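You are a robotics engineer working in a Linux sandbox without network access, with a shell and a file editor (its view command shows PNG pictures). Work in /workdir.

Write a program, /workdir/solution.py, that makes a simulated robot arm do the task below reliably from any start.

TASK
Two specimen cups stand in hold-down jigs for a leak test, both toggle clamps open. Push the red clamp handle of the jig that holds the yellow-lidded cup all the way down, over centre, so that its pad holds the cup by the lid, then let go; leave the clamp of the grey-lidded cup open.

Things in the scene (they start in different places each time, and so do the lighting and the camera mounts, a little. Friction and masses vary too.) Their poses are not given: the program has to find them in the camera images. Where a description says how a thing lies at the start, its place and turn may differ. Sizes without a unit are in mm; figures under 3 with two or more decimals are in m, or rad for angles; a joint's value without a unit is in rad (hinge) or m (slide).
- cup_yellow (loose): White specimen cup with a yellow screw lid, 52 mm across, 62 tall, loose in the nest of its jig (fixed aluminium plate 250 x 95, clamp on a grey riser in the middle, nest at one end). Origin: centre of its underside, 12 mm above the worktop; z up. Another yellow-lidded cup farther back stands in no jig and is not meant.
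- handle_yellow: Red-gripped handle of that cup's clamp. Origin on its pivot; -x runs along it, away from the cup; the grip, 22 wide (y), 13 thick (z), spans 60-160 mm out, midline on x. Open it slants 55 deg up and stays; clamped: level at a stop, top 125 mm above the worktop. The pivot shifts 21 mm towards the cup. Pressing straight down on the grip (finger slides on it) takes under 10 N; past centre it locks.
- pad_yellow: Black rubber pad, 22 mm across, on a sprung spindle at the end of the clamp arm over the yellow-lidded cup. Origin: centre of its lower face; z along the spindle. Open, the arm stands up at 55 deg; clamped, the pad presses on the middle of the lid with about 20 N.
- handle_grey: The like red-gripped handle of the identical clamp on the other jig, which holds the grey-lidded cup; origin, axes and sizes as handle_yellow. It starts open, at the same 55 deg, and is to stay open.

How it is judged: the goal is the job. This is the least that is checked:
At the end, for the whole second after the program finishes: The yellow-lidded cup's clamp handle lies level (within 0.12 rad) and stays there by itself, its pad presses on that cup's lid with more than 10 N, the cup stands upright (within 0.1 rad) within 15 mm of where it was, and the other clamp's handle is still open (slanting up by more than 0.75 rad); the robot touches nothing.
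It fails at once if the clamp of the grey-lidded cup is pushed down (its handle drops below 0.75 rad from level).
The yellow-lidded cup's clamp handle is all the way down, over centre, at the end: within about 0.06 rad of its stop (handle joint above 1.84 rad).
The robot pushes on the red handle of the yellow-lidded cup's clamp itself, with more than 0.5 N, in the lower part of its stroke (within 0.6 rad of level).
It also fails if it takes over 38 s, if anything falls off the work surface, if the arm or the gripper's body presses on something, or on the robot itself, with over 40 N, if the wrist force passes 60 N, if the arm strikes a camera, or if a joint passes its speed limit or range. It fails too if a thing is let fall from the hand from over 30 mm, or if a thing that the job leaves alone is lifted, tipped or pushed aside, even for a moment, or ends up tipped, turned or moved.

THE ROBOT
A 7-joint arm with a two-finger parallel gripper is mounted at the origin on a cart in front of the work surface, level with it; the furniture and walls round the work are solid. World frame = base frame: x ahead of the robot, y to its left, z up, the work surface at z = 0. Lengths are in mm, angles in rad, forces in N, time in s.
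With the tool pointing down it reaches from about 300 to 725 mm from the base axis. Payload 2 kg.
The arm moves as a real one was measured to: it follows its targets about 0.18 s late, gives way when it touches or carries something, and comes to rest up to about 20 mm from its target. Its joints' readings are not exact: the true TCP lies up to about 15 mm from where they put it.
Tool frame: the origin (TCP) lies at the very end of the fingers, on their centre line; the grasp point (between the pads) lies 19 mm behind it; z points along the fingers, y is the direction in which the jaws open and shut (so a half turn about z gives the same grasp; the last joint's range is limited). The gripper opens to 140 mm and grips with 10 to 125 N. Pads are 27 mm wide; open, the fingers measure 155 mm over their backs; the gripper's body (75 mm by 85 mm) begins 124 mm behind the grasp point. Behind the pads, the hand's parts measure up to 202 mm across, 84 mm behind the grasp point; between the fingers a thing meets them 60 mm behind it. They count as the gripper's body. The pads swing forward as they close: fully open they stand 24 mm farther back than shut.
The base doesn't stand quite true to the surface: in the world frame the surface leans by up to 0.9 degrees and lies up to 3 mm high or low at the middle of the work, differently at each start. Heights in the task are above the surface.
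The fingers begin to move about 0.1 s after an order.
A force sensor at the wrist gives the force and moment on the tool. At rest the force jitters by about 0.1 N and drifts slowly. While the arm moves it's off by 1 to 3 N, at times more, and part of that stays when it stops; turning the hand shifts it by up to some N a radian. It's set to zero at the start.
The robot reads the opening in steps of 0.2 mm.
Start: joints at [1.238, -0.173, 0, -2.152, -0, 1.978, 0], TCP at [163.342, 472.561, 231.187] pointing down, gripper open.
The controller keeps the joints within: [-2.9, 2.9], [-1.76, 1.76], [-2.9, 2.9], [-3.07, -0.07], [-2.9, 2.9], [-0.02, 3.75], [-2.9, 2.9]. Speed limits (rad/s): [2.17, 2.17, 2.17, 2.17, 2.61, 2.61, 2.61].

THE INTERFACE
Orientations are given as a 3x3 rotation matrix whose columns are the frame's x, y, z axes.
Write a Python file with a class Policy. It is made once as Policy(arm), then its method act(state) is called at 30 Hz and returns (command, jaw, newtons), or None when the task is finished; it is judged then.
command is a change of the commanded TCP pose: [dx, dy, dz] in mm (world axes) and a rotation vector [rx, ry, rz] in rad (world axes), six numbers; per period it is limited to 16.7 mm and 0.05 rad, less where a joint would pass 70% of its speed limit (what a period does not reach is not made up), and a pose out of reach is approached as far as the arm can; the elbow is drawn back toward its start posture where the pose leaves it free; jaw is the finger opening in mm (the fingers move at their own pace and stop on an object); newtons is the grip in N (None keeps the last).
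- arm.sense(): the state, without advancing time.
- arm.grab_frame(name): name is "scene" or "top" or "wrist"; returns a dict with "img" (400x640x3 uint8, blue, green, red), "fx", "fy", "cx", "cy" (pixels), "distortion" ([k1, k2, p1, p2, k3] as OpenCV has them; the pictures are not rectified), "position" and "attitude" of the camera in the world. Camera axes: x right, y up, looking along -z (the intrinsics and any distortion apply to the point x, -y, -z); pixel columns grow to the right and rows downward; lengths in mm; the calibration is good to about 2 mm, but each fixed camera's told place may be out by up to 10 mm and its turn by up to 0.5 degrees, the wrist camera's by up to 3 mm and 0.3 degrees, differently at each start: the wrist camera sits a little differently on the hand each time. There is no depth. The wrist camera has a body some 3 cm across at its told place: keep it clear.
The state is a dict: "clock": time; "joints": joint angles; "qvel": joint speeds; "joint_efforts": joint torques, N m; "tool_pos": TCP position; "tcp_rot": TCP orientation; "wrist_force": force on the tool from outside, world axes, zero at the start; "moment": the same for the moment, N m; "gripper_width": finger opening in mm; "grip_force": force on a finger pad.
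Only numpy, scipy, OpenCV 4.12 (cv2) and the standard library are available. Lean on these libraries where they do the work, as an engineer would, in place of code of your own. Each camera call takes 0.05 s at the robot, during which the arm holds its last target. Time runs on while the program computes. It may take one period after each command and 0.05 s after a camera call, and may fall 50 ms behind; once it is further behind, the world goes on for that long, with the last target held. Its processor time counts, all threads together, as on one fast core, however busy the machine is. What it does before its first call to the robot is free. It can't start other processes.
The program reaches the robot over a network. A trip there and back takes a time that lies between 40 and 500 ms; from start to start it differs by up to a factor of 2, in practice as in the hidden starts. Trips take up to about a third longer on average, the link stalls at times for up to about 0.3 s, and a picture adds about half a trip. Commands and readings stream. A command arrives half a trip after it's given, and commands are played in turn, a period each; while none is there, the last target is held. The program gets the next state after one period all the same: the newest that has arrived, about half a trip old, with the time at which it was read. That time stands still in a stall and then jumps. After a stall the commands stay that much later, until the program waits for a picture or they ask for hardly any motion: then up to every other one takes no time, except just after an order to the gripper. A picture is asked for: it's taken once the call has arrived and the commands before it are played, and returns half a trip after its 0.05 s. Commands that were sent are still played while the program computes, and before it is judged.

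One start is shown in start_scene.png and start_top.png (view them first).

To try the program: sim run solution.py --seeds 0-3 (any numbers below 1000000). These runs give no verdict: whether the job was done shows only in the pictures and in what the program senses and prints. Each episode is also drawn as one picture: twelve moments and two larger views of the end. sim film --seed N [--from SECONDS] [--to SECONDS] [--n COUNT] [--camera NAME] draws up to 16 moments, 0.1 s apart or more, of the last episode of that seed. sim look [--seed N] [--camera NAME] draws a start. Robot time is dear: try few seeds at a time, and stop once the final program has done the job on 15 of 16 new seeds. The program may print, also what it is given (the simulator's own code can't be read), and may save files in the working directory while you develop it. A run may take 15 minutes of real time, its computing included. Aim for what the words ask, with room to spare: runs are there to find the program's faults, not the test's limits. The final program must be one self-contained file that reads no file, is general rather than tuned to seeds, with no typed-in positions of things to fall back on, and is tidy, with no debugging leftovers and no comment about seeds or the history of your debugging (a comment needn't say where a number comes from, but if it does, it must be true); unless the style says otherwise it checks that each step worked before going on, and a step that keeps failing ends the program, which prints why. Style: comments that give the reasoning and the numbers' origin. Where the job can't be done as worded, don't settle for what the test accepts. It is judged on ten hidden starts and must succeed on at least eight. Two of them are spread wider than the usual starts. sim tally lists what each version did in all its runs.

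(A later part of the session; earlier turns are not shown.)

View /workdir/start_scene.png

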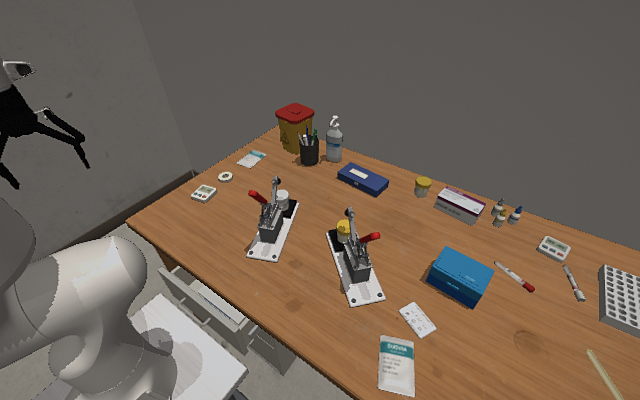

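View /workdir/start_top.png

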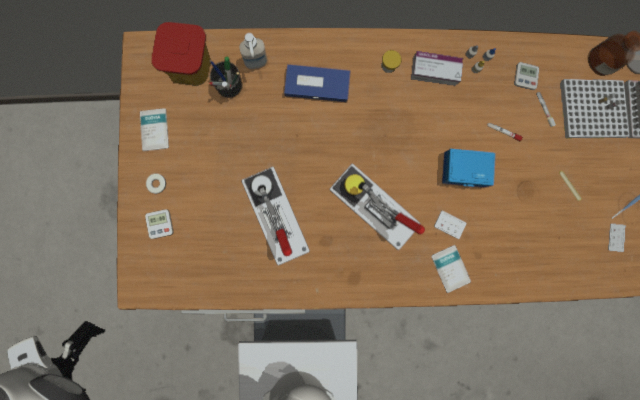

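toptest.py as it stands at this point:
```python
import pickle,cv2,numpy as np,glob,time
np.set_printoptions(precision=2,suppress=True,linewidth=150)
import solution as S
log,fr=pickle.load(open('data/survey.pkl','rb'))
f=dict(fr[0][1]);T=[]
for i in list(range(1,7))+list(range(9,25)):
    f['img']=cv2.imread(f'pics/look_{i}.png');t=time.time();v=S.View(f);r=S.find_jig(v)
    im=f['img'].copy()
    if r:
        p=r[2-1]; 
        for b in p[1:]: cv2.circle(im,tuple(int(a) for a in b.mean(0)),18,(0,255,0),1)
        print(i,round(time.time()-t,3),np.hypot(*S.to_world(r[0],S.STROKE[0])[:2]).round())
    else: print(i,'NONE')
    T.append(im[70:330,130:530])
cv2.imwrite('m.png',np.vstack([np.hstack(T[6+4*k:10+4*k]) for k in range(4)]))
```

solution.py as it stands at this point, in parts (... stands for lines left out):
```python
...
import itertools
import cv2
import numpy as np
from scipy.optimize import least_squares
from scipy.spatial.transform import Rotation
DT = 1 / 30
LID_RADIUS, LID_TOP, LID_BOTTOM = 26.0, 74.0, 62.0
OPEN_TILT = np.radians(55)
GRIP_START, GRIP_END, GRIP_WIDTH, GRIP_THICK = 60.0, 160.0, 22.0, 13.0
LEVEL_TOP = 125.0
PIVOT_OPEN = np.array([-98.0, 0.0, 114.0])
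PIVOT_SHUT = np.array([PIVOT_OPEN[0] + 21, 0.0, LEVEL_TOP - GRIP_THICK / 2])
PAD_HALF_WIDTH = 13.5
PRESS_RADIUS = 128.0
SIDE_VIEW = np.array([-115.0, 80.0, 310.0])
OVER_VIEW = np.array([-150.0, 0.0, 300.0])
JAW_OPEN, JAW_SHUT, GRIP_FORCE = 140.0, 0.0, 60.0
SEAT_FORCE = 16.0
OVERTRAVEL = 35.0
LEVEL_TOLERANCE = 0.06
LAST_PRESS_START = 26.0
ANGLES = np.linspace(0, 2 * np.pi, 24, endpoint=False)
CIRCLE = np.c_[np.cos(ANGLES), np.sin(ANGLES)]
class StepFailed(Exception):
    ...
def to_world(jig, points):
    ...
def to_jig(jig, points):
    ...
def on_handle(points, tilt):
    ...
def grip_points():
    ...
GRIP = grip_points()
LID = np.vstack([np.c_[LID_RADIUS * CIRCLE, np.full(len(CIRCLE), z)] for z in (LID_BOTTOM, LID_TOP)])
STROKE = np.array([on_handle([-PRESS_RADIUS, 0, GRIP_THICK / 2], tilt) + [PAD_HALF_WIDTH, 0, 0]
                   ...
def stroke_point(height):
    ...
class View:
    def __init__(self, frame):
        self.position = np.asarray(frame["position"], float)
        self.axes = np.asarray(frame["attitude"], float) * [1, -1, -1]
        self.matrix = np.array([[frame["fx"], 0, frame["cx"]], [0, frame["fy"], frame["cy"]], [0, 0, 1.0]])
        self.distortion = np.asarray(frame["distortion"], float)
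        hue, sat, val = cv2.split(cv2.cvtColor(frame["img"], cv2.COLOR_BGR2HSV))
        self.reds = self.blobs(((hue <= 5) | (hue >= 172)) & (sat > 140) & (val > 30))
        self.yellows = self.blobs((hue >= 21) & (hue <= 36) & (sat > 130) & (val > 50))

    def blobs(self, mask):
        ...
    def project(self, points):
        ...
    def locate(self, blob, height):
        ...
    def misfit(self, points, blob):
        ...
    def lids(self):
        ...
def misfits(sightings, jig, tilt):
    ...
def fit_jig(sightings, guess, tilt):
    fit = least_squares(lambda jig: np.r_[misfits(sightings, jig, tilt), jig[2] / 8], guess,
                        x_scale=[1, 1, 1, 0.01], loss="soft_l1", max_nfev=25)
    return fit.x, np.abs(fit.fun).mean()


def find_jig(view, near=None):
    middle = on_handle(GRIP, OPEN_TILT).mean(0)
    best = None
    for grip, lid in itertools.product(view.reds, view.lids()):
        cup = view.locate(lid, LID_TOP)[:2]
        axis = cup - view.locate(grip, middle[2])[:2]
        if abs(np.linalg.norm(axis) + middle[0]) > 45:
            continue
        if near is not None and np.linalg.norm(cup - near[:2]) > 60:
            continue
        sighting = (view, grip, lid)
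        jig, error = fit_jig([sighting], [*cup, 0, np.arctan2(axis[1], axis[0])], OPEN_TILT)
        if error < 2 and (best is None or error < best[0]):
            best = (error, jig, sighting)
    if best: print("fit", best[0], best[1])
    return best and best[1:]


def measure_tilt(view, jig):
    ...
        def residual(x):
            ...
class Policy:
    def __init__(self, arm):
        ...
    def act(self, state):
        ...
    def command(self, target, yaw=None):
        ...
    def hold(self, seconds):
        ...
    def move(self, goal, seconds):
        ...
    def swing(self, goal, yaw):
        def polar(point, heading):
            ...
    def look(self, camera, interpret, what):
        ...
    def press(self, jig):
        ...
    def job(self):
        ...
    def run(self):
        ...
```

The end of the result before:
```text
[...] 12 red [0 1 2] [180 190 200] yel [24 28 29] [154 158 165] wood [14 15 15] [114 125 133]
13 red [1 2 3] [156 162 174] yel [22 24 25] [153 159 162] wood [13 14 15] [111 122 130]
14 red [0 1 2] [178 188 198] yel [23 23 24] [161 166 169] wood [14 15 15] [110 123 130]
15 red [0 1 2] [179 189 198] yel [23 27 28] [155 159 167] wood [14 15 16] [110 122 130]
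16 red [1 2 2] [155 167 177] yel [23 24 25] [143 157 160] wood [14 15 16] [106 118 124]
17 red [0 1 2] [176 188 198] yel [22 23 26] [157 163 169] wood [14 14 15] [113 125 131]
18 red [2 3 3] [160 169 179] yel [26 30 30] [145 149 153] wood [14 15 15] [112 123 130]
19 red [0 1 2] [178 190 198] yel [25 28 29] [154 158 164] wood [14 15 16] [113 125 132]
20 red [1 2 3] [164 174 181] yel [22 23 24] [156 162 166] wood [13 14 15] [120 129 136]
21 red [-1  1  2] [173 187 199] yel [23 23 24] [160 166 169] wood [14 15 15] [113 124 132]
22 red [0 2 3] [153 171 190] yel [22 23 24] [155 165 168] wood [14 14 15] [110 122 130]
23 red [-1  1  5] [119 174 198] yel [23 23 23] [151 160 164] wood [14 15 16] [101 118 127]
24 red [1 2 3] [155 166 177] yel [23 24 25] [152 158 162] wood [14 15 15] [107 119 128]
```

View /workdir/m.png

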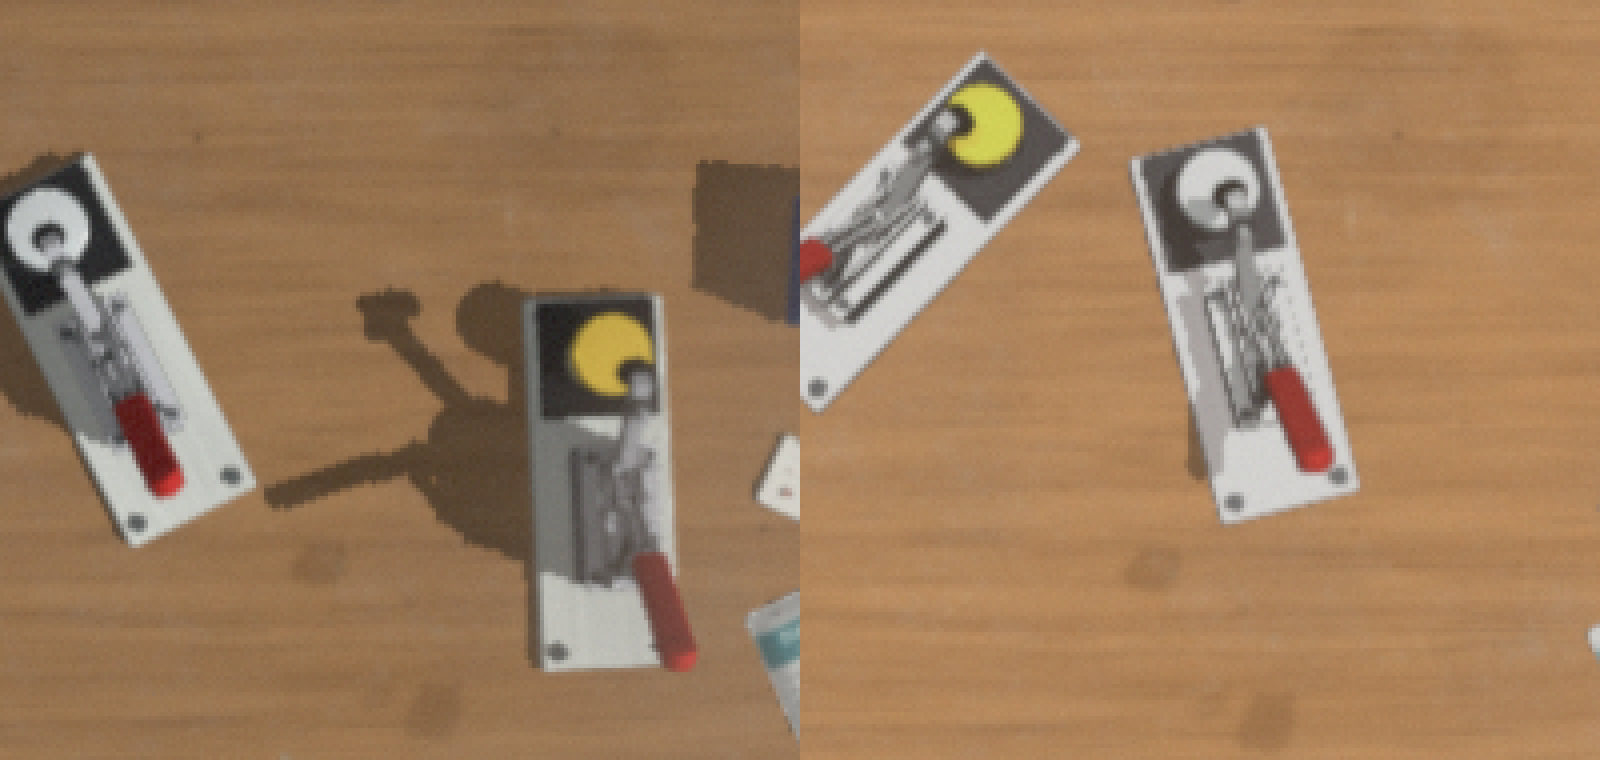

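```bash
cd /workdir; python3 - <<'E'
s=open('solution.py').read()
s=s.replace("((hue <= 5) | (hue >= 172)) & (sat > 140) & (val > 30)","((hue <= 7) | (hue >= 173)) & (sat > 80) & (val > 30)")
s=s.replace("(hue >= 21) & (hue <= 36) & (sat > 130)","(hue >= 20) & (hue <= 36) & (sat > 90)")
s=s.replace('''    fit = least_squares(lambda jig: np.r_[misfits(sightings, jig, tilt), jig[2] / 8], guess,
''','''    height_weight = 100.0 if len(sightings) == 1 else 0.0
    fit = least_squares(lambda jig: np.r_[misfits(sightings, jig, tilt), jig[2] * height_weight], guess,
''').replace("error < 2 and","error < 3 and")
open('solution.py','w').write(s)
E
python3 toptest.py | grep -v '^[0-9]* 0'; cat solution.py tail.py > dev.py; sim run dev.py --seeds 0
```

```text
fit 0.43892471959087875 [634.94 -59.98  -0.    -0.93]
fit 0.28512988809799816 [577.42 -36.95   0.     0.59]
fit 0.632571094914256 [543.28 -16.24  -0.    -0.73]
fit 0.41825727763791337 [ 657.04 -189.43   -0.      0.3 ]
fit 0.47622613138958975 [664.41  74.52  -0.    -0.41]
fit 0.8210173690931726 [ 518.41 -229.51   -0.     -0.42]
fit 0.4765535866227899 [622.29 158.17  -0.     0.11]
fit 0.3169101090128929 [ 672.04 -128.68    0.      0.12]
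fit 0.648324701877257 [618.08 161.65  -0.    -0.15]
fit 0.7106253598131913 [ 723.55 -125.99   -0.      0.47]
fit 0.5824270116591052 [692.15  75.15  -0.    -0.25]
fit 0.5946566876698196 [616.17 110.05  -0.    -0.57]
fit 0.7055138306936367 [ 584.   -169.13   -0.      0.06]
fit 0.23937077220546182 [ 645.4  -217.24    0.     -0.09]
fit 0.45299104999524376 [ 622.23 -149.74   -0.      0.63]
fit 0.3309874560080462 [720.64  35.78  -0.    -0.78]
fit 0.6556859220043367 [ 648.25 -162.04   -0.     -0.16]
fit 0.2126789482740634 [652.13  20.04  -0.    -0.24]
fit 0.7199953297503853 [ 641.85 -260.49   -0.     -0.44]
fit 0.686485385449639 [ 668.42 -172.4    -0.     -0.03]
fit 0.4477961620867336 [ 576.15 -235.31   -0.      0.06]
fit 0.6932611670919768 [659.03 149.07  -0.    -0.26]
seed 0: ran (16.97 s)
  peaks (forces smoothed over 0.04 s; joint_speed as a share of its limit): {'wrist_N': 17.57, 'joint_speed': 0.3}
  printed:
    fit 0.4349441034464177 [ 6.35036244e+02 -5.98798453e+01 -1.90623916e-05 -9.27158859e-01]
    fit 0.8570675578033459 [ 6.38862045e+02 -6.95621847e+01  1.12575845e-04 -8.94908599e-01]
    fit 0.5168723807968792 [ 6.38554918e+02 -6.93839797e+01  1.46051510e-04 -9.10925998e-01]
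    joint [638.44190226 -68.33986613   7.00144722  -0.9097869 ] 0.5232339817108539
    12.7 s: push ended with [-5.6 -1.6 15. ] N at [-192.6   -4.1  124. ] 93.95384729364254
    tilt (np.float64(1.1936793223227802), np.float64(-0.010620955665475454))
    15.5 s: let go, the handle stands -0.011 rad from level
    log 476720
seed 0 drawn, picture: /workdir/pics/film_2_0.png
1 run
```

View /workdir/pics/film_2_0.png

```bash
cd /workdir; cat > ana.py <<'E'
import pickle,cv2,numpy as np,sys
np.set_printoptions(precision=1,suppress=True,linewidth=170)
import solution as S
log,fr=pickle.load(open(f'data/{sys.argv[1]}.pkl','rb'))
V=[S.View(f) for n,f in fr]
j,_=S.find_jig(V[0]);j,a=S.find_jig(V[1],j);j,b=S.find_jig(V[2],j);j,e=S.fit_jig([a,b],j,S.OPEN_TILT)[:2]
R=S.Rotation.from_euler('z',-j[3])
for st,t in log[::4]:
    if S.to_jig(j,t)[2]<295 and st['clock']>4: print(round(st['clock'],2),S.to_jig(j,t),S.to_jig(j,st['tool_pos']),R.apply(st['wrist_force']),R.apply(st['moment'])*1000,round(st['gripper_width'],1))
T=[]
for k in (1,2,3,len(fr)-1):
    im=cv2.resize(fr[k][1]['img'][40:400,140:460],None,fx=2,fy=2)
    for P in (S.on_handle(S.GRIP,S.OPEN_TILT if k<3 else 0),S.LID):
        h=cv2.convexHull(((V[k].project(S.to_world(j,P))-[140,40])*2+.5).round().astype(np.int32));cv2.polylines(im,[h],True,(0,255,0),1)
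    T.append(im)
cv2.imwrite('m.png',np.hstack(T[:3]))
E
python3 ana.py 476720
```

View /workdir/m.png

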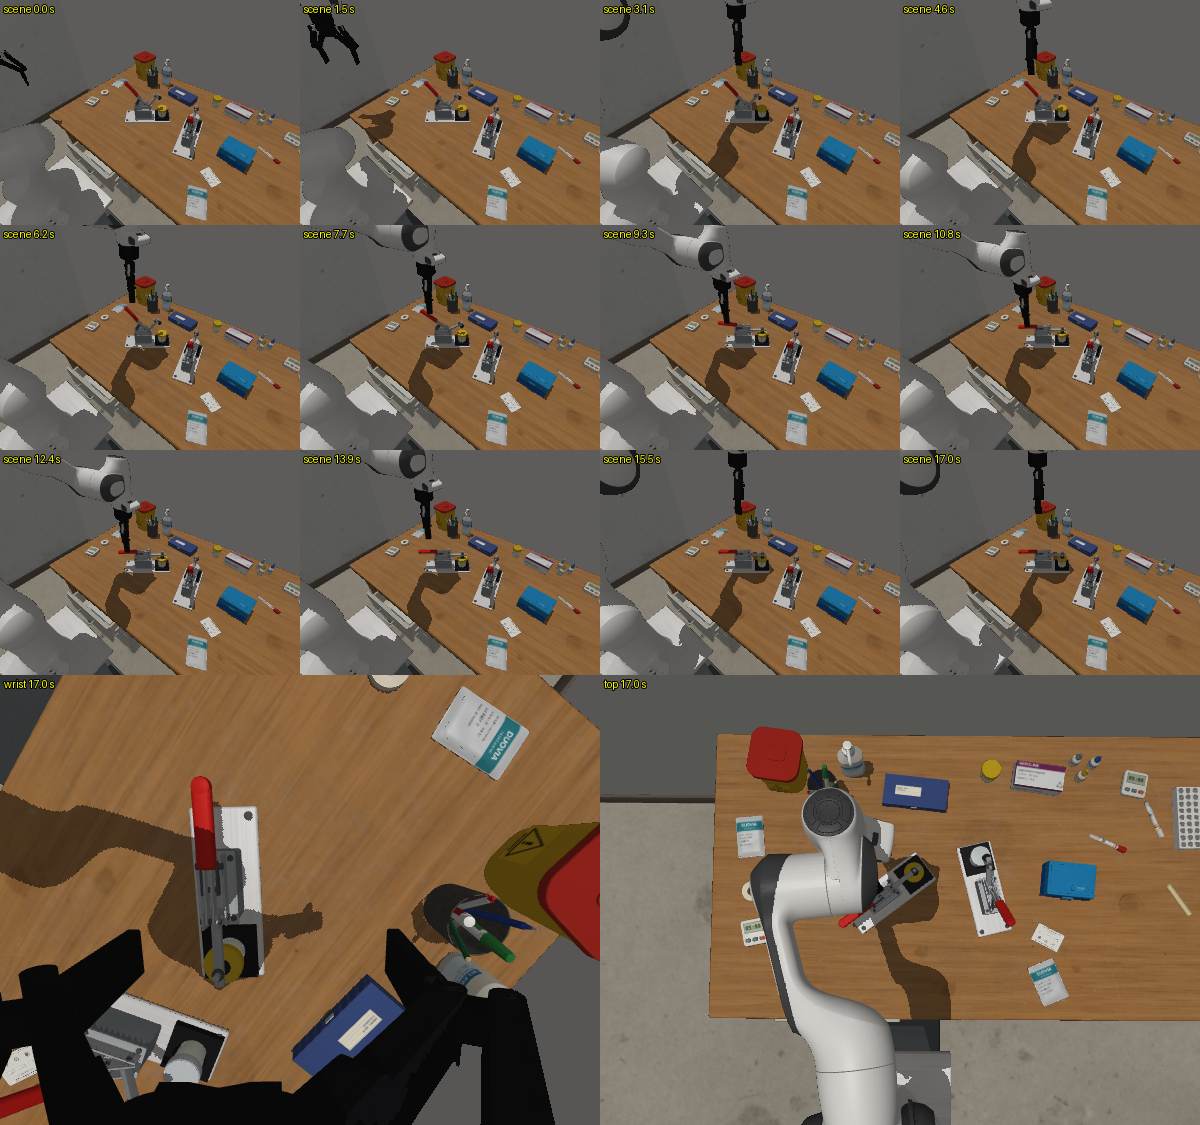

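```text
fit 0.4349441034464177 [635.  -59.9  -0.   -0.9]
fit 0.8570675578033459 [638.9 -69.6   0.   -0.9]
fit 0.5168723807968792 [638.6 -69.4   0.   -0.9]
4.2 [-147.2    2.5  293.6] [-128.    58.8  294.7] [11.8 -3.3  0.4] [ -89.4 -294.7  -95.9] 140.0
4.34 [-148.8   -2.7  293. ] [-133.5   38.3  295. ] [10.8 -4.4 -0.8] [-135.9 -296.2  -97.4] 140.0
4.47 [-148.8   -2.7  293. ] [-139.8   20.2  295.2] [10.1 -3.5 -0.9] [-183.9 -287.6  -97.5] 140.0
4.61 [-148.8   -2.7  293. ] [-145.8    7.   294.7] [10.3 -4.3 -0.1] [-238.5 -269.1 -101.2] 140.0
5.02 [-148.8   -2.7  292.8] [-152.     0.9  291.2] [10.6 -3.9 -0.4] [-144.6 -292.5  -99. ] 140.0
5.15 [-148.9   -2.8  288.6] [-152.1    0.9  290.9] [10.4 -3.9 -0.4] [-141.6 -303.   -94.8] 140.0
5.28 [-149.1   -3.1  281.2] [-152.     0.9  290.9] [10.6 -3.8 -0.5] [-142.1 -303.1  -94.7] 135.9
5.41 [-149.3   -3.4  273.9] [-151.8    1.1  290. ] [10.1 -3.7 -0.4] [-126.8 -312.1 -100.5] 105.2
5.55 [-149.4   -3.5  269.6] [-151.4    1.3  285.2] [10.4 -3.7  0.7] [-123.  -312.1  -97.3] 69.8
5.68 [-149.4   -3.5  269.4] [-151.5    1.   277.6] [10.5 -3.2  0.4] [-139.  -306.4  -93.2] 36.4
5.82 [-149.4   -3.5  269.4] [-151.9    0.3  270.4] [10.8 -3.9 -0.3] [-142.7 -292.1  -91.7] 3.1
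5.94 [-149.4   -3.5  266.4] [-152.3   -0.2  266.9] [10.7 -3.6 -0.4] [-140.8 -303.4 -101.7] 0.0
6.08 [-149.4   -3.5  260.4] [-152.3   -0.3  266.4] [10.4 -3.7 -0.2] [-131.5 -299.4  -94.9] 0.0
6.22 [-149.4   -3.5  254.4] [-152.1   -0.1  266.3] [10.8 -4.1  0.3] [-134.6 -305.   -97.1] 0.0
6.34 [-149.4   -3.5  248.4] [-151.8    0.2  263.7] [10.5 -4.1  0.4] [-128.5 -298.3  -99.1] 0.0
6.48 [-149.4   -3.5  242.4] [-151.9   -0.1  257.9] [10.4 -4.4 -0.1] [-141.6 -298.9 -100.1] 0.0
6.61 [-149.4   -3.5  236.4] [-152.2   -0.5  252. ] [10.4 -4.1 -0.2] [-141.7 -292.4  -97. ] 0.0
6.74 [-149.4   -3.4  230.4] [-152.4   -1.   246.1] [10.6 -3.9  0. ] [-137.1 -289.9  -97.5] 0.0
6.88 [-149.4   -3.3  224.4] [-152.7   -1.4  240.4] [10.8 -3.7  0.4] [-141.8 -293.5  -92.1] 0.0
7.02 [-156.7   -3.2  218.4] [-153.    -1.9  234.6] [10.5 -4.   0. ] [-141.1 -296.7  -98. ] 0.0
7.13 [-162.7   -3.   212.4] [-153.2   -2.3  229.8] [10.1 -4.   0.4] [-140.7 -290.9  -94. ] 0.0
7.28 [-167.8   -2.8  206.4] [-155.3   -2.4  223.1] [11.  -3.9 -0.3] [-157.5 -341.9  -95. ] 0.0
7.42 [-172.1   -2.7  200.4] [-160.1   -1.1  217. ] [10.5 -5.   2.4] [-448.3 -414.5  -79.3] -0.0
7.54 [-175.8   -2.6  194.4] [-164.7    0.2  212. ] [10.6 -4.1  2.1] [-410.4 -346.5  -73.4] -0.0
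7.68 [-178.9   -2.7  188.4] [-169.8    1.1  205.5] [10.2 -5.   2.2] [-345.3 -261.4  -78.6] -0.0
7.81 [-181.5   -2.8  182.4] [-174.     1.5  199.4] [10.3 -3.7  1.5] [-284.9 -200.9  -83.6] -0.0
7.95 [-183.7   -2.9  176.4] [-178.     1.7  192.3] [10.3 -4.1  1.4] [-199.4 -276.6  -89.7] -0.0
8.07 [-185.5   -3.1  170.4] [-180.6    1.8  186.2] [10.4 -3.3  0.7] [-101.6 -380.5 -103.2] -0.0
8.22 [-186.9   -3.2  164.4] [-182.8    1.9  179.8] [10.7 -3.6  0.8] [   1.7 -487.4 -106.9] -0.0
8.34 [-188.    -3.4  158.4] [-184.5    1.9  174.5] [11.4 -3.7  1.2] [  60.7 -507.4 -108.1] 0.0
8.48 [-188.7   -3.5  152.4] [-186.6    1.1  168.5] [11.1 -3.7  0.8] [  15.4 -442.7 -112. ] 0.0
8.61 [-189.1   -3.5  146.8] [-188.4    0.4  163.4] [11.5 -3.5  0.5] [ 117.2 -447.3 -116.7] 0.0
8.74 [-189.2   -3.6  142. ] [-189.2    0.5  159.8] [11.  -3.3  3.2] [ -43.6 -290.7 -110.6] 0.0
8.88 [-189.1   -3.6  138.2] [-190.     0.6  156.6] [10.4 -3.6  3.7] [ -42.4 -172.  -111.1] 0.0
9.01 [-189.    -3.7  134.9] [-190.6    0.6  153.7] [10.5 -3.3  4.7] [  30.3 -110.7 -118.4] 0.0
9.15 [-188.8   -3.7  132.3] [-191.3    0.7  150.4] [10.4 -2.8  4.3] [ 164.5  -56.2 -117.4] -0.0
9.28 [-188.6   -3.8  130.1] [-191.8    0.7  147.5] [ 9.9 -2.6  4. ] [ 262.2   30.  -130.7] -0.0
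9.42 [-188.4   -3.8  128.3] [-192.5    0.7  143.5] [ 9.7 -2.3  2.9] [ 383.6   97.7 -134.1] -0.0
9.54 [-188.3   -3.9  126.8] [-192.9    0.3  139.1] [10.4 -2.6  0.4] [ 147.5 -181.2 -119.5] 0.0
9.68 [-188.3   -3.7  125.5] [-192.8   -3.3  132.9] [11.  -3.8 -0. ] [-170.2 -269.  -100.2] 0.0
9.82 [-188.3   -3.4  124.1] [-192.2   -5.2  129.1] [10.7 -3.8 -0.5] [-145.9 -291.4  -99.9] 0.0
9.94 [-188.3   -2.9  122.8] [-192.    -5.4  127.7] [10.4 -3.9 -0.1] [-141.1 -285.9 -100.4] 0.0
10.08 [-188.3   -2.5  121.5] [-192.2   -5.1  126.9] [10.4 -3.7  0. ] [-137.9 -279.4  -99.7] 0.0
10.22 [-188.3   -2.1  120.1] [-192.3   -4.7  126. ] [10.3 -4.   0. ] [-134.3 -277.   -97.7] 0.0
10.33 [-188.3   -1.8  118.8] [-192.3   -4.6  125.7] [10.3 -4.5  2. ] [-364.2 -168.2 -105.5] -0.0
10.47 [-188.3   -1.4  117.5] [-192.3   -4.6  125.7] [10.4 -4.7  2.2] [-420.3 -181.1 -101.5] -0.0
10.61 [-188.3   -1.   116.1] [-192.4   -4.6  125.6] [10.3 -5.1  2.8] [-516.8 -155.9 -103.3] -0.0
10.75 [-188.3   -0.7  114.8] [-192.4   -4.5  125.5] [10.1 -5.4  3.8] [-642.8 -124.8 -102.3] -0.0
10.88 [-188.3   -0.3  113.5] [-192.4   -4.5  125.4] [10.  -5.6  4.7] [-744.5  -96.7  -98.8] -0.0
11.02 [-188.3    0.   112.1] [-192.4   -4.5  125.3] [10.  -5.9  5.3] [-848.7  -67.7 -101.4] -0.0
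11.14 [-188.3    0.4  110.8] [-192.4   -4.4  125.2] [ 9.8 -6.3  6. ] [-950.1  -36.3 -100.5] -0.0
11.28 [-188.3    0.8  109.5] [-192.4   -4.4  125.1] [ 9.8 -6.5  6.8] [-1062.9   -10.7  -104.3] -0.0
11.42 [-188.3    1.1  108.1] [-192.5   -4.4  125. ] [ 9.8 -7.   7.5] [-1165.1    22.3  -104.6] -0.0
11.54 [-188.3    1.5  106.8] [-192.5   -4.4  124.9] [ 9.6 -7.1  8.1] [-1263.6    55.9  -102.1] -0.0
11.68 [-188.3    1.8  105.5] [-192.5   -4.3  124.8] [ 9.5 -7.3  9.2] [-1372.1    84.   -110.7] -0.0
11.81 [-188.3    2.2  104.1] [-192.5   -4.3  124.7] [ 9.4 -7.6  9.8] [-1467.4   113.5  -106.4] -0.0
11.95 [-188.3    2.5  102.8] [-192.5   -4.3  124.6] [ 9.4 -7.8 10.4] [-1578.4   151.9  -111.9] -0.0
12.08 [-188.3    2.8  101.5] [-192.5   -4.3  124.5] [ 9.2 -8.2 11.4] [-1684.5   186.6  -109. ] -0.0
12.22 [-188.3    3.2  100.1] [-192.6   -4.2  124.4] [ 9.  -8.5 12.1] [-1794.6   216.3  -115.3] 0.0
12.34 [-188.3    3.5   98.8] [-192.6   -4.2  124.3] [ 9.  -8.7 12.8] [-1892.8   243.   -113.4] 0.0
12.47 [-188.3    3.9   97.5] [-192.6   -4.2  124.2] [ 8.8 -9.1 13.8] [-2001.7   272.1  -110.3] 0.0
12.62 [-188.3    4.2   96.1] [-192.6   -4.2  124.1] [ 8.8 -9.3 14.5] [-2111.6   301.8  -107.9] 0.0
12.75 [-188.3    4.3  101. ] [-192.6   -4.1  124. ] [ 8.7 -9.8 15.3] [-2217.1   335.7  -117. ] 0.0
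12.88 [-188.3    4.3  118.3] [-192.6   -4.1  123.8] [ 8.6 -9.9 16.1] [-2320.5   366.7  -107.9] 0.0
13.02 [-188.3    4.3  137. ] [-192.6   -4.1  123.8] [ 8.7 -9.9 16.3] [-2366.    382.6  -115. ] 0.0
13.14 [-188.3    4.3  145.8] [-192.6   -4.   124.1] [  8.9 -10.3  13.6] [-2443.5   382.3  -117. ] 0.0
13.28 [-185.6    4.   157.2] [-192.2   -3.5  125.9] [10.9 -4.6 -0.7] [-269.6 -317.1 -103.9] -0.0
13.42 [-179.     3.2  185.8] [-191.1    2.   131.1] [10.2 -3.3  0.1] [-156.9 -245.4 -103.4] -0.0
13.54 [-170.4    2.1  222.9] [-190.2    5.8  137.4] [ 9.7 -3.4 -0.5] [-133.  -236.5  -95.5] -0.0
13.68 [-161.8    1.1  260. ] [-188.2    6.7  148.9] [10.5 -3.2 -1.4] [-177.2 -211.1  -96.8] -0.0
13.82 [-155.2    0.3  288.6] [-183.2    6.5  174.1] [10.6 -5.3 -1.7] [-174.4 -241.3  -98. ] -0.0
```

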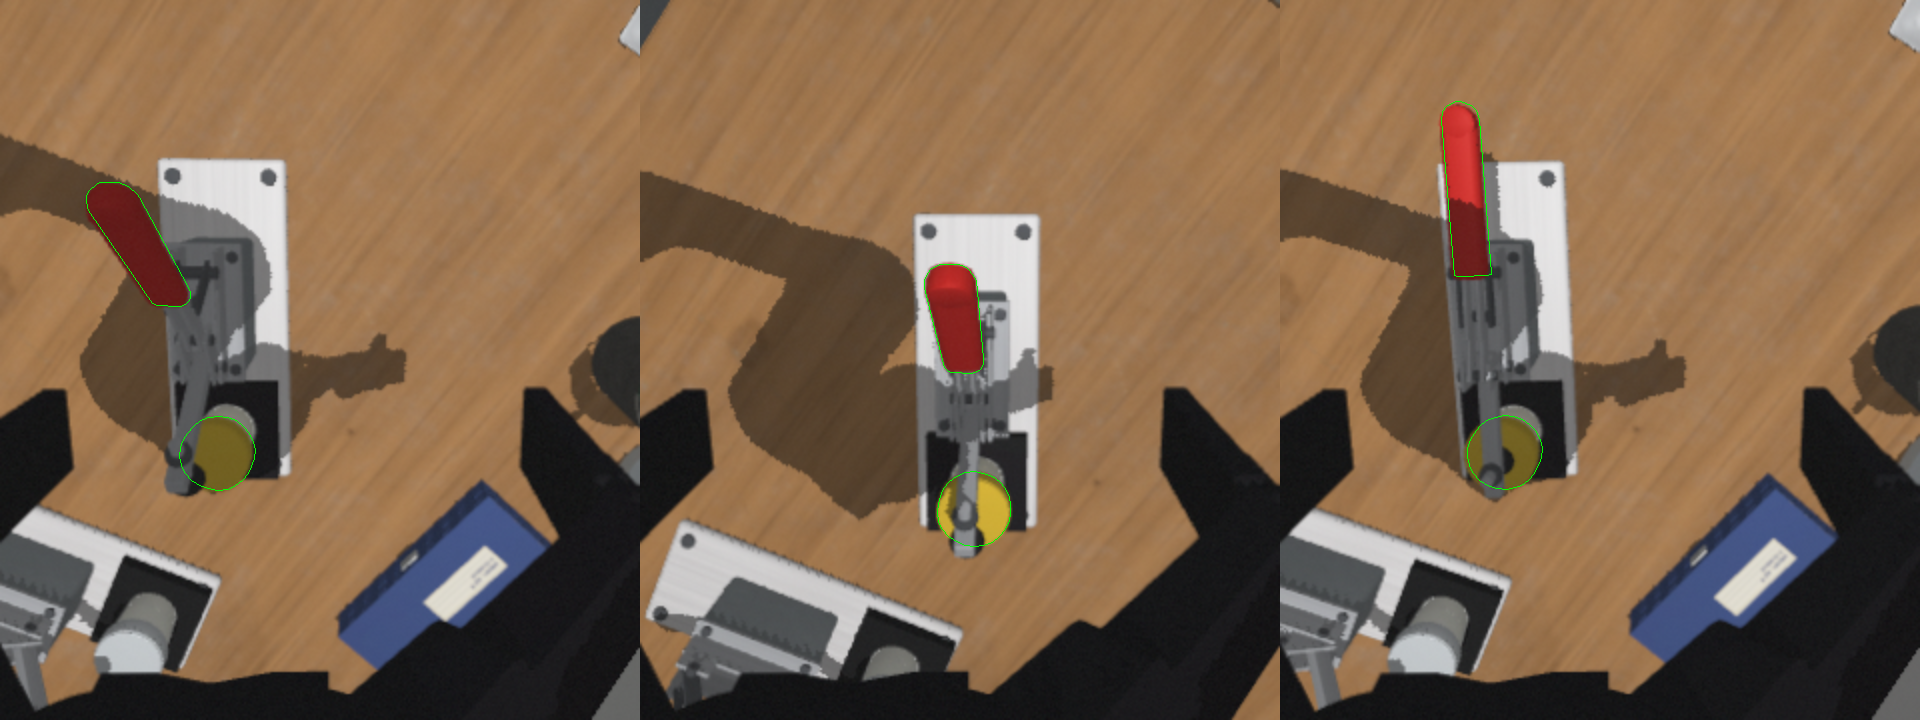

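```bash
cd /workdir; for s in $(seq 22 61); do sim look --seed $s --camera top >/dev/null; done; ls pics | wc -l
cat > clear.py <<'E'
import pickle,cv2,numpy as np,io,contextlib
np.set_printoptions(precision=1,suppress=True,linewidth=150)
import solution as S
log,fr=pickle.load(open('data/survey.pkl','rb'))
f=dict(fr[0][1]);out=[]
for i in list(range(1,7))+list(range(9,65)):
    f['img']=cv2.imread(f'pics/look_{i}.png');v=S.View(f)
    with contextlib.redirect_stdout(io.StringIO()): r=S.find_jig(v)
    if not r: print(i,'NONE');continue
    j,s=r
    o=[S.to_jig(j,v.locate(b,205)) for b in v.reds if b is not s[1]]
    o=min(o,key=lambda p:np.hypot(p[0]+180,p[1]))
    p=S.to_world(j,S.STROKE[0]);q=S.to_world(j,S.SIDE_VIEW)
    out.append([i-1 if i<7 else i-3,np.hypot(o[0]+180,o[1]),*o[:2],np.degrees(j[3]),np.hypot(*p[:2]),np.hypot(*q[:2]),np.abs(S.misfits([s],j,S.OPEN_TILT)).mean(),*j[:2]])
out=np.array(out);print(out[np.argsort(out[:,1])][:8]);print(out.min(0),out.max(0),len(out))
for c in (4,5,6,9): print(c,out[[out[:,c].argmin(),out[:,c].argmax()],0])
E
python3 clear.py
```

```text
66
[[  26.   177.6 -230.8 -170.2    3.5  513.3  600.4    0.5  699.3   83.6]
 [  43.   193.2 -289.3 -159.2   38.9  543.   570.3    0.3  690.8  157.1]
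 [  11.   215.5  -55.5 -175.9  -32.5  502.1  611.     0.6  616.2  110.1]
 [  40.   229.2 -343.4  160.7  -30.   533.2  633.7    0.5  689.6 -196.2]
 [  48.   231.8  -92.7 -214.7   13.3  416.8  488.3    0.7  602.    74.9]
 [  55.   243.3 -257.1  230.8  -13.2  485.7  563.1    0.8  650.8 -186.1]
 [  21.   247.7  -90.9 -231.1  -15.1  514.1  623.8    0.7  659.   149.1]
 [   9.   251.2   -6.1  181.4   27.   592.4  594.5    0.7  723.6 -126. ]]
[   0.   177.6 -370.9 -483.1  -53.2  346.2  376.4    0.2  502.4 -296.8] [ 61.  489.6 190.  390.8  43.7 609.1 716.7   0.8 728.2 267.8] 62
4 [ 0. 60.]
5 [36. 15.]
6 [53. 15.]
9 [33. 49.]
```

```bash
cd /workdir; cat > solution.py <<'E'
"""Close the toggle clamp of the jig that holds the yellow-lidded cup.

1. The top camera picks the jig: a red grip that points at a yellow lid from the right distance.
2. Two wrist pictures locate it. The wrist camera's pose comes from the same joint readings as the
   TCP's, so their error (up to 15 mm) drops out of the aim.
3. The shut fingertips push the grip down its arc until the wrist feels the stop.
4. The hand lets go, and a last wrist picture shows whether the handle stays level by itself.

Jig frame: origin on the worktop under the cup, x from the handle to the cup, z up.
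A jig pose is (x, y, z, yaw, tilt of the handle above level). Units: mm, rad, N, s.
"""
import itertools

import cv2
import numpy as np
from scipy.optimize import least_squares
from scipy.spatial.transform import Rotation

DT = 1 / 30
X, Y, Z, YAW, TILT = range(5)

# Sizes from the task description.
LID_RADIUS, LID_TOP = 26.0, 12.0 + 62.0
GRIP_START, GRIP_END, GRIP_WIDTH, GRIP_THICK = 60.0, 160.0, 22.0, 13.0
OPEN_TILT, LEVEL_TOP, PIVOT_SHIFT = np.radians(55), 125.0, 21.0
PAD_WIDTH = 27.0
LEVEL_TOLERANCE = 0.06
# Sizes the description leaves out: the lid's rim by eye, the pivot by fitting the model to pictures.
LID_BOTTOM = LID_TOP - 12.0
PIVOT_OPEN = np.array([-98.0, 0.0, 114.0])
PIVOT_SHUT = np.array([PIVOT_OPEN[X] + PIVOT_SHIFT, 0.0, LEVEL_TOP - GRIP_THICK / 2])

# TCP places for the wrist pictures, in the jig frame, 50 mm or more above the open handles' tips.
# From these the grip and the lid both show between the open fingers. The side views give the
# parallax for heights; they differ because the camera sits 22 mm left of the fingers.
SIDE_VIEWS = np.array([[-115.0, 80.0, 310.0], [-115.0, -100.0, 310.0]])
OVER_VIEW = np.array([-150.0, 0.0, 300.0])
MID_REACH = (300 + 725) / 2
MAX_MISFIT = 3.0  # pixels, mean; the right grip and lid fit to about 1

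JAW_OPEN, JAW_SHUT, GRIP_FORCE = 140.0, 0.0, 60.0
PRESS_RADIUS = 128.0  # good leverage, with some 30 mm of grip to spare at either side of the pad
HOVER = 45.0  # above first contact: clears the part of the open grip that rises beyond that point
AIM_TOLERANCE = 4.0  # sideways; the fingertips lose the grip at about 18 mm
SEAT_FORCE = 12.0  # more than the stroke takes (under 10 N), so only the stop can give it
BLOCKED_FORCE = 30.0  # half the wrist's limit
OVERTRAVEL = 40.0  # the arm was measured to give 0.55 N/mm, so this makes about 22 N on the stop
LAST_PRESS_START = 23.0  # a push and its check take up to about 13 s, of the 38 s allowed

ANGLES = np.linspace(0, 2 * np.pi, 24, endpoint=False)
CIRCLE = np.c_[np.cos(ANGLES), np.sin(ANGLES)]


class StepFailed(Exception):
    """A step did not work; the message says why."""


def to_world(jig, points):
    return Rotation.from_euler("z", jig[YAW]).apply(points) + jig[:3]


def to_jig(jig, points):
    return Rotation.from_euler("z", -jig[YAW]).apply(points - jig[:3])


def on_handle(points, tilt):
    """Handle frame to jig frame. Taking the pivot's short shift as linear in the tilt is enough."""
    pivot = PIVOT_SHUT + (PIVOT_OPEN - PIVOT_SHUT) * tilt / OPEN_TILT
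    return Rotation.from_euler("y", tilt).apply(points) + pivot


def grip_points():
    """Points on the grip in the handle frame; its edges and its tip are rounded as they look."""
    ring = CIRCLE * GRIP_THICK / 2 + np.sign(CIRCLE) * [(GRIP_WIDTH - GRIP_THICK) / 2, 0]
    sections = [(GRIP_START, 1, 1), (GRIP_END - 10, 1, 1), (GRIP_END - 5, 0.87, 0.93),
                (GRIP_END - 2, 0.6, 0.8), (GRIP_END, 0.1, 0.55)]
    return np.vstack([np.c_[np.full(len(ring), -out), ring * [wide, thick]]
                      for out, wide, thick in sections])


GRIP = grip_points()
LID = np.vstack([np.c_[LID_RADIUS * CIRCLE, np.full(len(CIRCLE), z)] for z in (LID_BOTTOM, LID_TOP)])
# The TCP's path from level up to open. On the slanting grip it is the pads' rear edge that touches.
STROKE = np.array([on_handle([-PRESS_RADIUS, 0, GRIP_THICK / 2], tilt) + [PAD_WIDTH / 2, 0, 0]
                   for tilt in np.linspace(0, OPEN_TILT, 20)])


def stroke_point(height):
    """The TCP's place at a height: on the handle's arc, and straight up or down beyond its ends."""
    return np.array([np.interp(height, STROKE[:, Z], STROKE[:, X]), 0.0, height])


def ease(t):
    return t * t * (3 - 2 * t)


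class View:
    """One picture, reduced to its camera and the undistorted outlines of its red and yellow blobs."""

    def __init__(self, frame):
        self.position = np.asarray(frame["position"], float)
        self.axes = np.asarray(frame["attitude"], float) * [1, -1, -1]  # OpenCV's camera axes
        self.matrix = np.array([[frame["fx"], 0, frame["cx"]], [0, frame["fy"], frame["cy"]], [0, 0, 1.0]])
        self.distortion = np.asarray(frame["distortion"], float)
        # Measured hues: grip -1 to 5, wood 13 to 16, lid 22 to 31. Glare and shade hardly move them
        # but do move saturation and value, so those bounds only shut out greys and black.
        hue, sat, val = cv2.split(cv2.cvtColor(frame["img"], cv2.COLOR_BGR2HSV))
        self.reds = self.outlines(((hue <= 7) | (hue >= 173)) & (sat > 80) & (val > 30))
        self.yellows = self.outlines((hue >= 20) & (hue <= 36) & (sat > 90) & (val > 50))

    def outlines(self, mask):
        contours, _ = cv2.findContours(mask.astype(np.uint8), cv2.RETR_EXTERNAL, cv2.CHAIN_APPROX_SIMPLE)
        return [cv2.undistortPoints(contour.astype(float), self.matrix, self.distortion, P=self.matrix)[:, 0]
                for contour in contours if cv2.contourArea(contour) >= 15]

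    def project(self, points):
        rays = (points - self.position) @ self.axes @ self.matrix.T
        return rays[:, :2] / rays[:, 2:]

    def locate(self, blob, height):
        """Where the blob's middle lies in the world if it is at that height."""
        centre = (blob.min(0) + blob.max(0)) / 2
        ray = self.axes @ np.linalg.solve(self.matrix, [*centre, 1])
        return self.position + ray * (height - self.position[Z]) / ray[Z]

    def misfit(self, points, blob):
        """How much farther a convex model reaches than the blob, in pixels, in each direction."""
        return (self.project(points) @ CIRCLE.T).max(0) - (blob @ CIRCLE.T).max(0)

    def lids(self):
        """The yellow blobs, with near ones joined: the clamp's arm can cut a lid in two."""
        centres = [self.locate(blob, LID_TOP) for blob in self.yellows]
        return [np.vstack([blob for blob, other in zip(self.yellows, centres)
                           if np.linalg.norm(other - centre) < 2 * LID_RADIUS]) for centre in centres]


def fit_jig(sightings, guess, free):
    """Fit the `free` parts of a jig pose to (view, grip, lid) sightings; return it and its misfit."""
    jig = np.array(guess, float)

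    def residuals(values):
        jig[free] = values
        grip_model, lid_model = to_world(jig, on_handle(GRIP, jig[TILT])), to_world(jig, LID)
        # The lid counts half: it is partly hidden and lies loose in its nest.
        return np.concatenate([np.r_[view.misfit(grip_model, grip), 0.5 * view.misfit(lid_model, lid)]
                               for view, grip, lid in sightings])

    fit = least_squares(residuals, jig[free], x_scale="jac", loss="soft_l1", max_nfev=30)
    jig[free] = fit.x
    return jig, np.abs(fit.fun).mean()


def best_fit(trials, free):
    """Of several (sighting, guess) trials, the pose and sighting that fit best; None if none fits."""
    fits = [(*fit_jig([sighting], guess, free), sighting) for sighting, guess in trials]
    jig, misfit, sighting = min(fits, key=lambda fit: fit[1], default=(None, np.inf, None))
    return (jig, sighting) if misfit < MAX_MISFIT else None


def find_open_jig(view, near=None):
    """Find a yellow lid with an open grip pointing at it; the spare cup and the grey jig are no pair."""
    middle = on_handle([-(GRIP_START + GRIP_END) / 2, 0, 0], OPEN_TILT)
    trials = []
    for grip, lid in itertools.product(view.reds, view.lids()):
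        cup = view.locate(lid, LID_TOP)[:2]
        axis = cup - view.locate(grip, middle[Z])[:2]
        # Loose gates: the cameras' and the joints' errors together come to some 35 mm.
        if abs(np.linalg.norm(axis) + middle[X]) < 45 and (near is None or np.linalg.norm(cup - near[:2]) < 60):
            trials.append(((view, grip, lid), [*cup, 0, np.arctan2(axis[Y], axis[X]), OPEN_TILT]))
    return best_fit(trials, [X, Y, YAW])  # one picture says little about height


def find_handle(view, jig):
    """Fit the handle's tilt at a known jig. It fits only if the lid is still in its place, too."""
    grips = [grip for grip in view.reds if abs(to_jig(jig, view.locate(grip, LEVEL_TOP))[Y]) < 80]
    lids = [lid for lid in view.lids() if np.linalg.norm(view.locate(lid, LID_TOP)[:2] - jig[:2]) < 15]
    trials = [((view, grip, lid), [*jig[:TILT], tilt])
              for grip, lid, tilt in itertools.product(grips, lids, (0.0, OPEN_TILT))]
    return best_fit(trials, [X, Y, TILT])


class Policy:
    """The job is written as generators that yield one command a period."""

    def __init__(self, arm):
        self.arm = arm
        self.state = self.target = self.yaw = None
        self.jaw = JAW_OPEN
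        self.steps = self.run()

    def act(self, state):
        self.state = state
        return next(self.steps, None)

    def command(self, target, yaw=None):
        """The hand points down from the start, so it only ever turns about the vertical."""
        turn = 0.0 if yaw is None else yaw - self.yaw
        change = [*(target - self.target), 0.0, 0.0, turn]
        self.target, self.yaw = np.array(target), self.yaw + turn
        return change, self.jaw, GRIP_FORCE

    def hold(self, seconds):
        for _ in range(round(seconds / DT)):
            yield self.command(self.target)

    def move(self, goal, seconds):
        start = self.target
        for t in np.linspace(0, 1, round(seconds / DT) + 1)[1:]:
            yield self.command(start + (goal - start) * ease(t))

    def swing(self, goal, yaw):
        """Go round the base, not past it, and gain the height early to clear the things on the bench."""
        def polar(point, heading):
            return np.array([np.hypot(point[X], point[Y]), np.arctan2(point[Y], point[X]), point[Z], heading])

        start = polar(self.target, self.yaw)
        span = polar(goal, yaw) - start
        # The first joint, the hand and the last joint each peak at 1.1 rad/s or less. That is well under
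        # the 70 % of the speed limits at which the controller would drop part of a command.
        seconds = max(1.5, 1.4 * np.abs([span[1], span[3], span[3] - span[1]]).max())
        for t in np.linspace(0, 1, round(seconds / DT) + 1)[1:]:
            radius, azimuth, _, heading = start + span * ease(t)
            height = start[Z] + span[Z] * ease(min(1.0, 2.5 * t))
            yield self.command(np.array([radius * np.cos(azimuth), radius * np.sin(azimuth), height]), heading)

    def look(self, camera, find, what):
        """Take up to three pictures until `find` succeeds on one."""
        for _ in range(3):
            if camera == "wrist":
                yield from self.hold(0.4)  # about twice the arm's lag, so that it has come to rest
            found = find(View(self.arm.grab_frame(camera)))
            yield self.command(self.target)
            if found is not None:
                return found
        raise StepFailed(f"the {camera} camera does not show {what}")

    def steer(self, jig, trim):
        """Trim out the sideways error that the arm rests with. The gain of 0.6/s is stable with the
        second or so that a reading can lag its command."""
        trim[Y] -= 0.6 * DT * np.clip(to_jig(jig, self.state["tool_pos"])[Y], -10, 10)

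    def aim(self, jig, height, trim):
        """Hover over the grip until the fingers are shut and in line with it."""
        self.jaw = JAW_SHUT
        yield from self.move(to_world(jig, stroke_point(height) + trim), 0.6)
        yield from self.hold(0.5)
        for _ in range(round(3 / DT)):
            error = to_jig(jig, self.state["tool_pos"]) - stroke_point(height)
            # Along the grip and in height there is much more room than across it.
            if abs(error[Y]) < AIM_TOLERANCE and np.abs(error).max() < 15 and self.state["gripper_width"] < 5:
                return
            trim[[X, Z]] -= 0.6 * DT * np.clip(error[[X, Z]], -10, 10)
            self.steer(jig, trim)
            yield self.command(to_world(jig, stroke_point(height) + trim))
        raise StepFailed(f"the fingers do not line up over the grip: off by {error.round(1)} mm, "
                         f"{self.state['gripper_width']:.0f} mm open")

    def push(self, jig, height, trim):
        """Push down the arc. Return whether the stop was felt at the height of the level grip."""
        tare = np.array(self.state["wrist_force"])  # turning the hand has shifted the sensor's zero
        while True:
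            tip = to_jig(jig, self.state["tool_pos"])
            force = self.state["wrist_force"] - tare
            # The handle resists most 20 to 40 mm above level, so force alone does not prove the stop.
            seated = force[Z] > SEAT_FORCE and tip[Z] < LEVEL_TOP + 8
            missed = tip[Z] < LEVEL_TOP - 15 or height < LEVEL_TOP - OVERTRAVEL
            if seated or missed or np.linalg.norm(force) > BLOCKED_FORCE:
                print(f"{self.state['clock']:.1f} s: {'on the stop' if seated else 'no stop felt'}, "
                      f"{force[Z]:.1f} N at {tip[Z]:.1f} mm up, {tip[Y]:.1f} mm off line")
                return seated
            # Slow near the stop: a second's delay at 12 mm/s adds only about 7 N.
            height -= DT * np.interp(height, [LEVEL_TOP, LEVEL_TOP + 25], [12, 45])
            # Lower down, friction on the loaded grip holds the fingers and steering would only wind up.
            if height > LEVEL_TOP + 40:
                self.steer(jig, trim)
            yield self.command(to_world(jig, stroke_point(height) + trim))

    def close_clamp(self):
        jig, _ = yield from self.look("top", find_open_jig, "an open clamp at a yellow-lidded cup")
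        side_view = min(SIDE_VIEWS, key=lambda place: abs(np.linalg.norm(to_world(jig, place)[:2]) - MID_REACH))
        yield from self.swing(to_world(jig, side_view), jig[YAW])
        jig, side = yield from self.look("wrist", lambda view: find_open_jig(view, jig), "the jig from the side")
        yield from self.move(to_world(jig, OVER_VIEW), 0.9)
        jig, over = yield from self.look("wrist", lambda view: find_open_jig(view, jig), "the jig from above")
        jig, misfit = fit_jig([side, over], jig, [X, Y, Z, YAW])
        print(f"jig at {jig[:3].round(1)} mm, turned {jig[YAW]:.2f} rad, misfit {misfit:.1f} px")
        # The joints' error and the worktop's height and lean explain no more than about 25 mm of height.
        if misfit > MAX_MISFIT or abs(jig[Z]) > 30:
            raise StepFailed("the two wrist pictures disagree about where the jig is")

        trim = to_jig(jig, self.target) - to_jig(jig, self.state["tool_pos"])  # the arm's error at rest
        hover = STROKE[-1, Z] + HOVER
        while self.state["clock"] < LAST_PRESS_START:
            yield from self.aim(jig, hover, trim)
            seated = yield from self.push(jig, hover, trim)
            # Unload straight up, leave along the way in, and spread the fingers only above the handles.
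            yield from self.move(self.target + [0, 0, 50], 0.5)
            yield from self.move(to_world(jig, OVER_VIEW + trim), 0.8)
            self.jaw = JAW_OPEN
            yield from self.move(to_world(jig, side_view), 0.9)
            after, _ = yield from self.look("wrist", lambda view: find_handle(view, jig), "the handle and the lid")
            print(f"{self.state['clock']:.1f} s: let go, the handle stands {after[TILT]:.3f} rad above level")
            if seated and after[TILT] < LEVEL_TOLERANCE:
                return
            yield from self.move(to_world(jig, OVER_VIEW + trim), 0.9)
        raise StepFailed("the handle was not both felt on its stop and seen level, and time is too short to retry")

    def run(self):
        self.target = np.array(self.state["tool_pos"], float)
        self.yaw = np.arctan2(self.state["tcp_rot"][Y][X], self.state["tcp_rot"][X][X])
        try:
            yield from self.close_clamp()
            print("Done: the clamp is shut.")
        except StepFailed as reason:
            print(f"Stopped: {reason}.")
E
cat > chk.py <<'E'
import pickle,numpy as np,sys,glob,time
np.set_printoptions(precision=3,suppress=True,linewidth=170)
import solution as S
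for p in sorted(glob.glob('data/[0-9]*.pkl')):
    log,fr=pickle.load(open(p,'rb'));t=time.time()
    V=[S.View(f) for n,f in fr]
    j0,_=S.find_open_jig(V[0]);j,a=S.find_open_jig(V[1],j0);j,b=S.find_open_jig(V[2],j);j,e=S.fit_jig([a,b],j,[0,1,2,3])
    js,_=S.fit_jig([a],j,[0,1,3])
    for v in V[3:]:
        k,c=S.find_handle(v,j)
        print(p,j-j0,round(e,2),'tilt',np.array([S.fit_jig([c],[*g[:4],k[4]],f)[0][4] for g in (j,js) for f in ([4],[0,4],[0,1,4])]),round(S.fit_jig([c],k,[4])[1],2),round(time.time()-t,2))
E
python3 chk.py; cat solution.py tail.py > dev.py; sim run dev.py --seeds 15; sim run dev.py --seeds 36;sim run dev.py --seeds 20; python3 chk.py
```

```text
data/476720.pkl [ 3.376 -9.054  5.908  0.016  0.   ] 0.57 tilt [-0.01  -0.057 -0.03  -0.012 -0.053 -0.034] 0.24 0.08
seed 15: ran (16.87 s)
  peaks (forces smoothed over 0.04 s; joint_speed as a share of its limit): {'wrist_N': 15.95, 'joint_speed': 0.33}
  printed:
    jig at [7.104e+02 1.440e+01 6.000e-01] mm, turned -0.77 rad, misfit 0.8 px
    12.3 s: on the stop, 12.2 N at 127.0 mm up, -0.5 mm off line
    15.4 s: let go, the handle stands -0.021 rad above level
    Done: the clamp is shut.
    log 451757
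seed 15 drawn, picture: /workdir/pics/film_3_15.png
1 run
seed 36: ran (16.46 s)
  peaks (forces smoothed over 0.04 s; joint_speed as a share of its limit): {'wrist_N': 21.31, 'joint_speed': 0.34}
  printed:
    jig at [522.2 124.5  -3.3] mm, turned 0.01 rad, misfit 0.7 px
    11.9 s: on the stop, 16.3 N at 133.0 mm up, -0.6 mm off line
    15.0 s: let go, the handle stands 0.035 rad above level
    Done: the clamp is shut.
    log 458517
seed 36 drawn, picture: /workdir/pics/film_4_36.png
1 run
seed 20: ran (15.49 s)
  peaks (forces smoothed over 0.04 s; joint_speed as a share of its limit): {'wrist_N': 14.19, 'joint_speed': 0.33}
  printed:
    jig at [ 556.5 -277.4    2. ] mm, turned 0.01 rad, misfit 0.9 px
    11.2 s: on the stop, 12.0 N at 126.9 mm up, 2.0 mm off line
    14.1 s: let go, the handle stands 0.056 rad above level
    Done: the clamp is shut.
    log 467107
seed 20 drawn, picture: /workdir/pics/film_5_20.png
1 run
data/451757.pkl [  5.665 -15.397   0.602  -0.006   0.   ] 0.83 tilt [-0.004 -0.005 -0.021 -0.016 -0.01  -0.027] 0.34 0.08
data/458517.pkl [14.182 -0.571 -3.349 -0.004  0.   ] 0.66 tilt [0.075 0.088 0.035 0.067 0.063 0.012] 0.32 0.08
data/467107.pkl [4.915 1.435 2.026 0.001 0.   ] 0.87 tilt [0.095 0.135 0.056 0.09  0.112 0.04 ] 0.47 0.07
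data/476720.pkl [ 3.376 -9.054  5.908  0.016  0.   ] 0.57 tilt [-0.01  -0.057 -0.03  -0.012 -0.053 -0.034] 0.24 0.06
```

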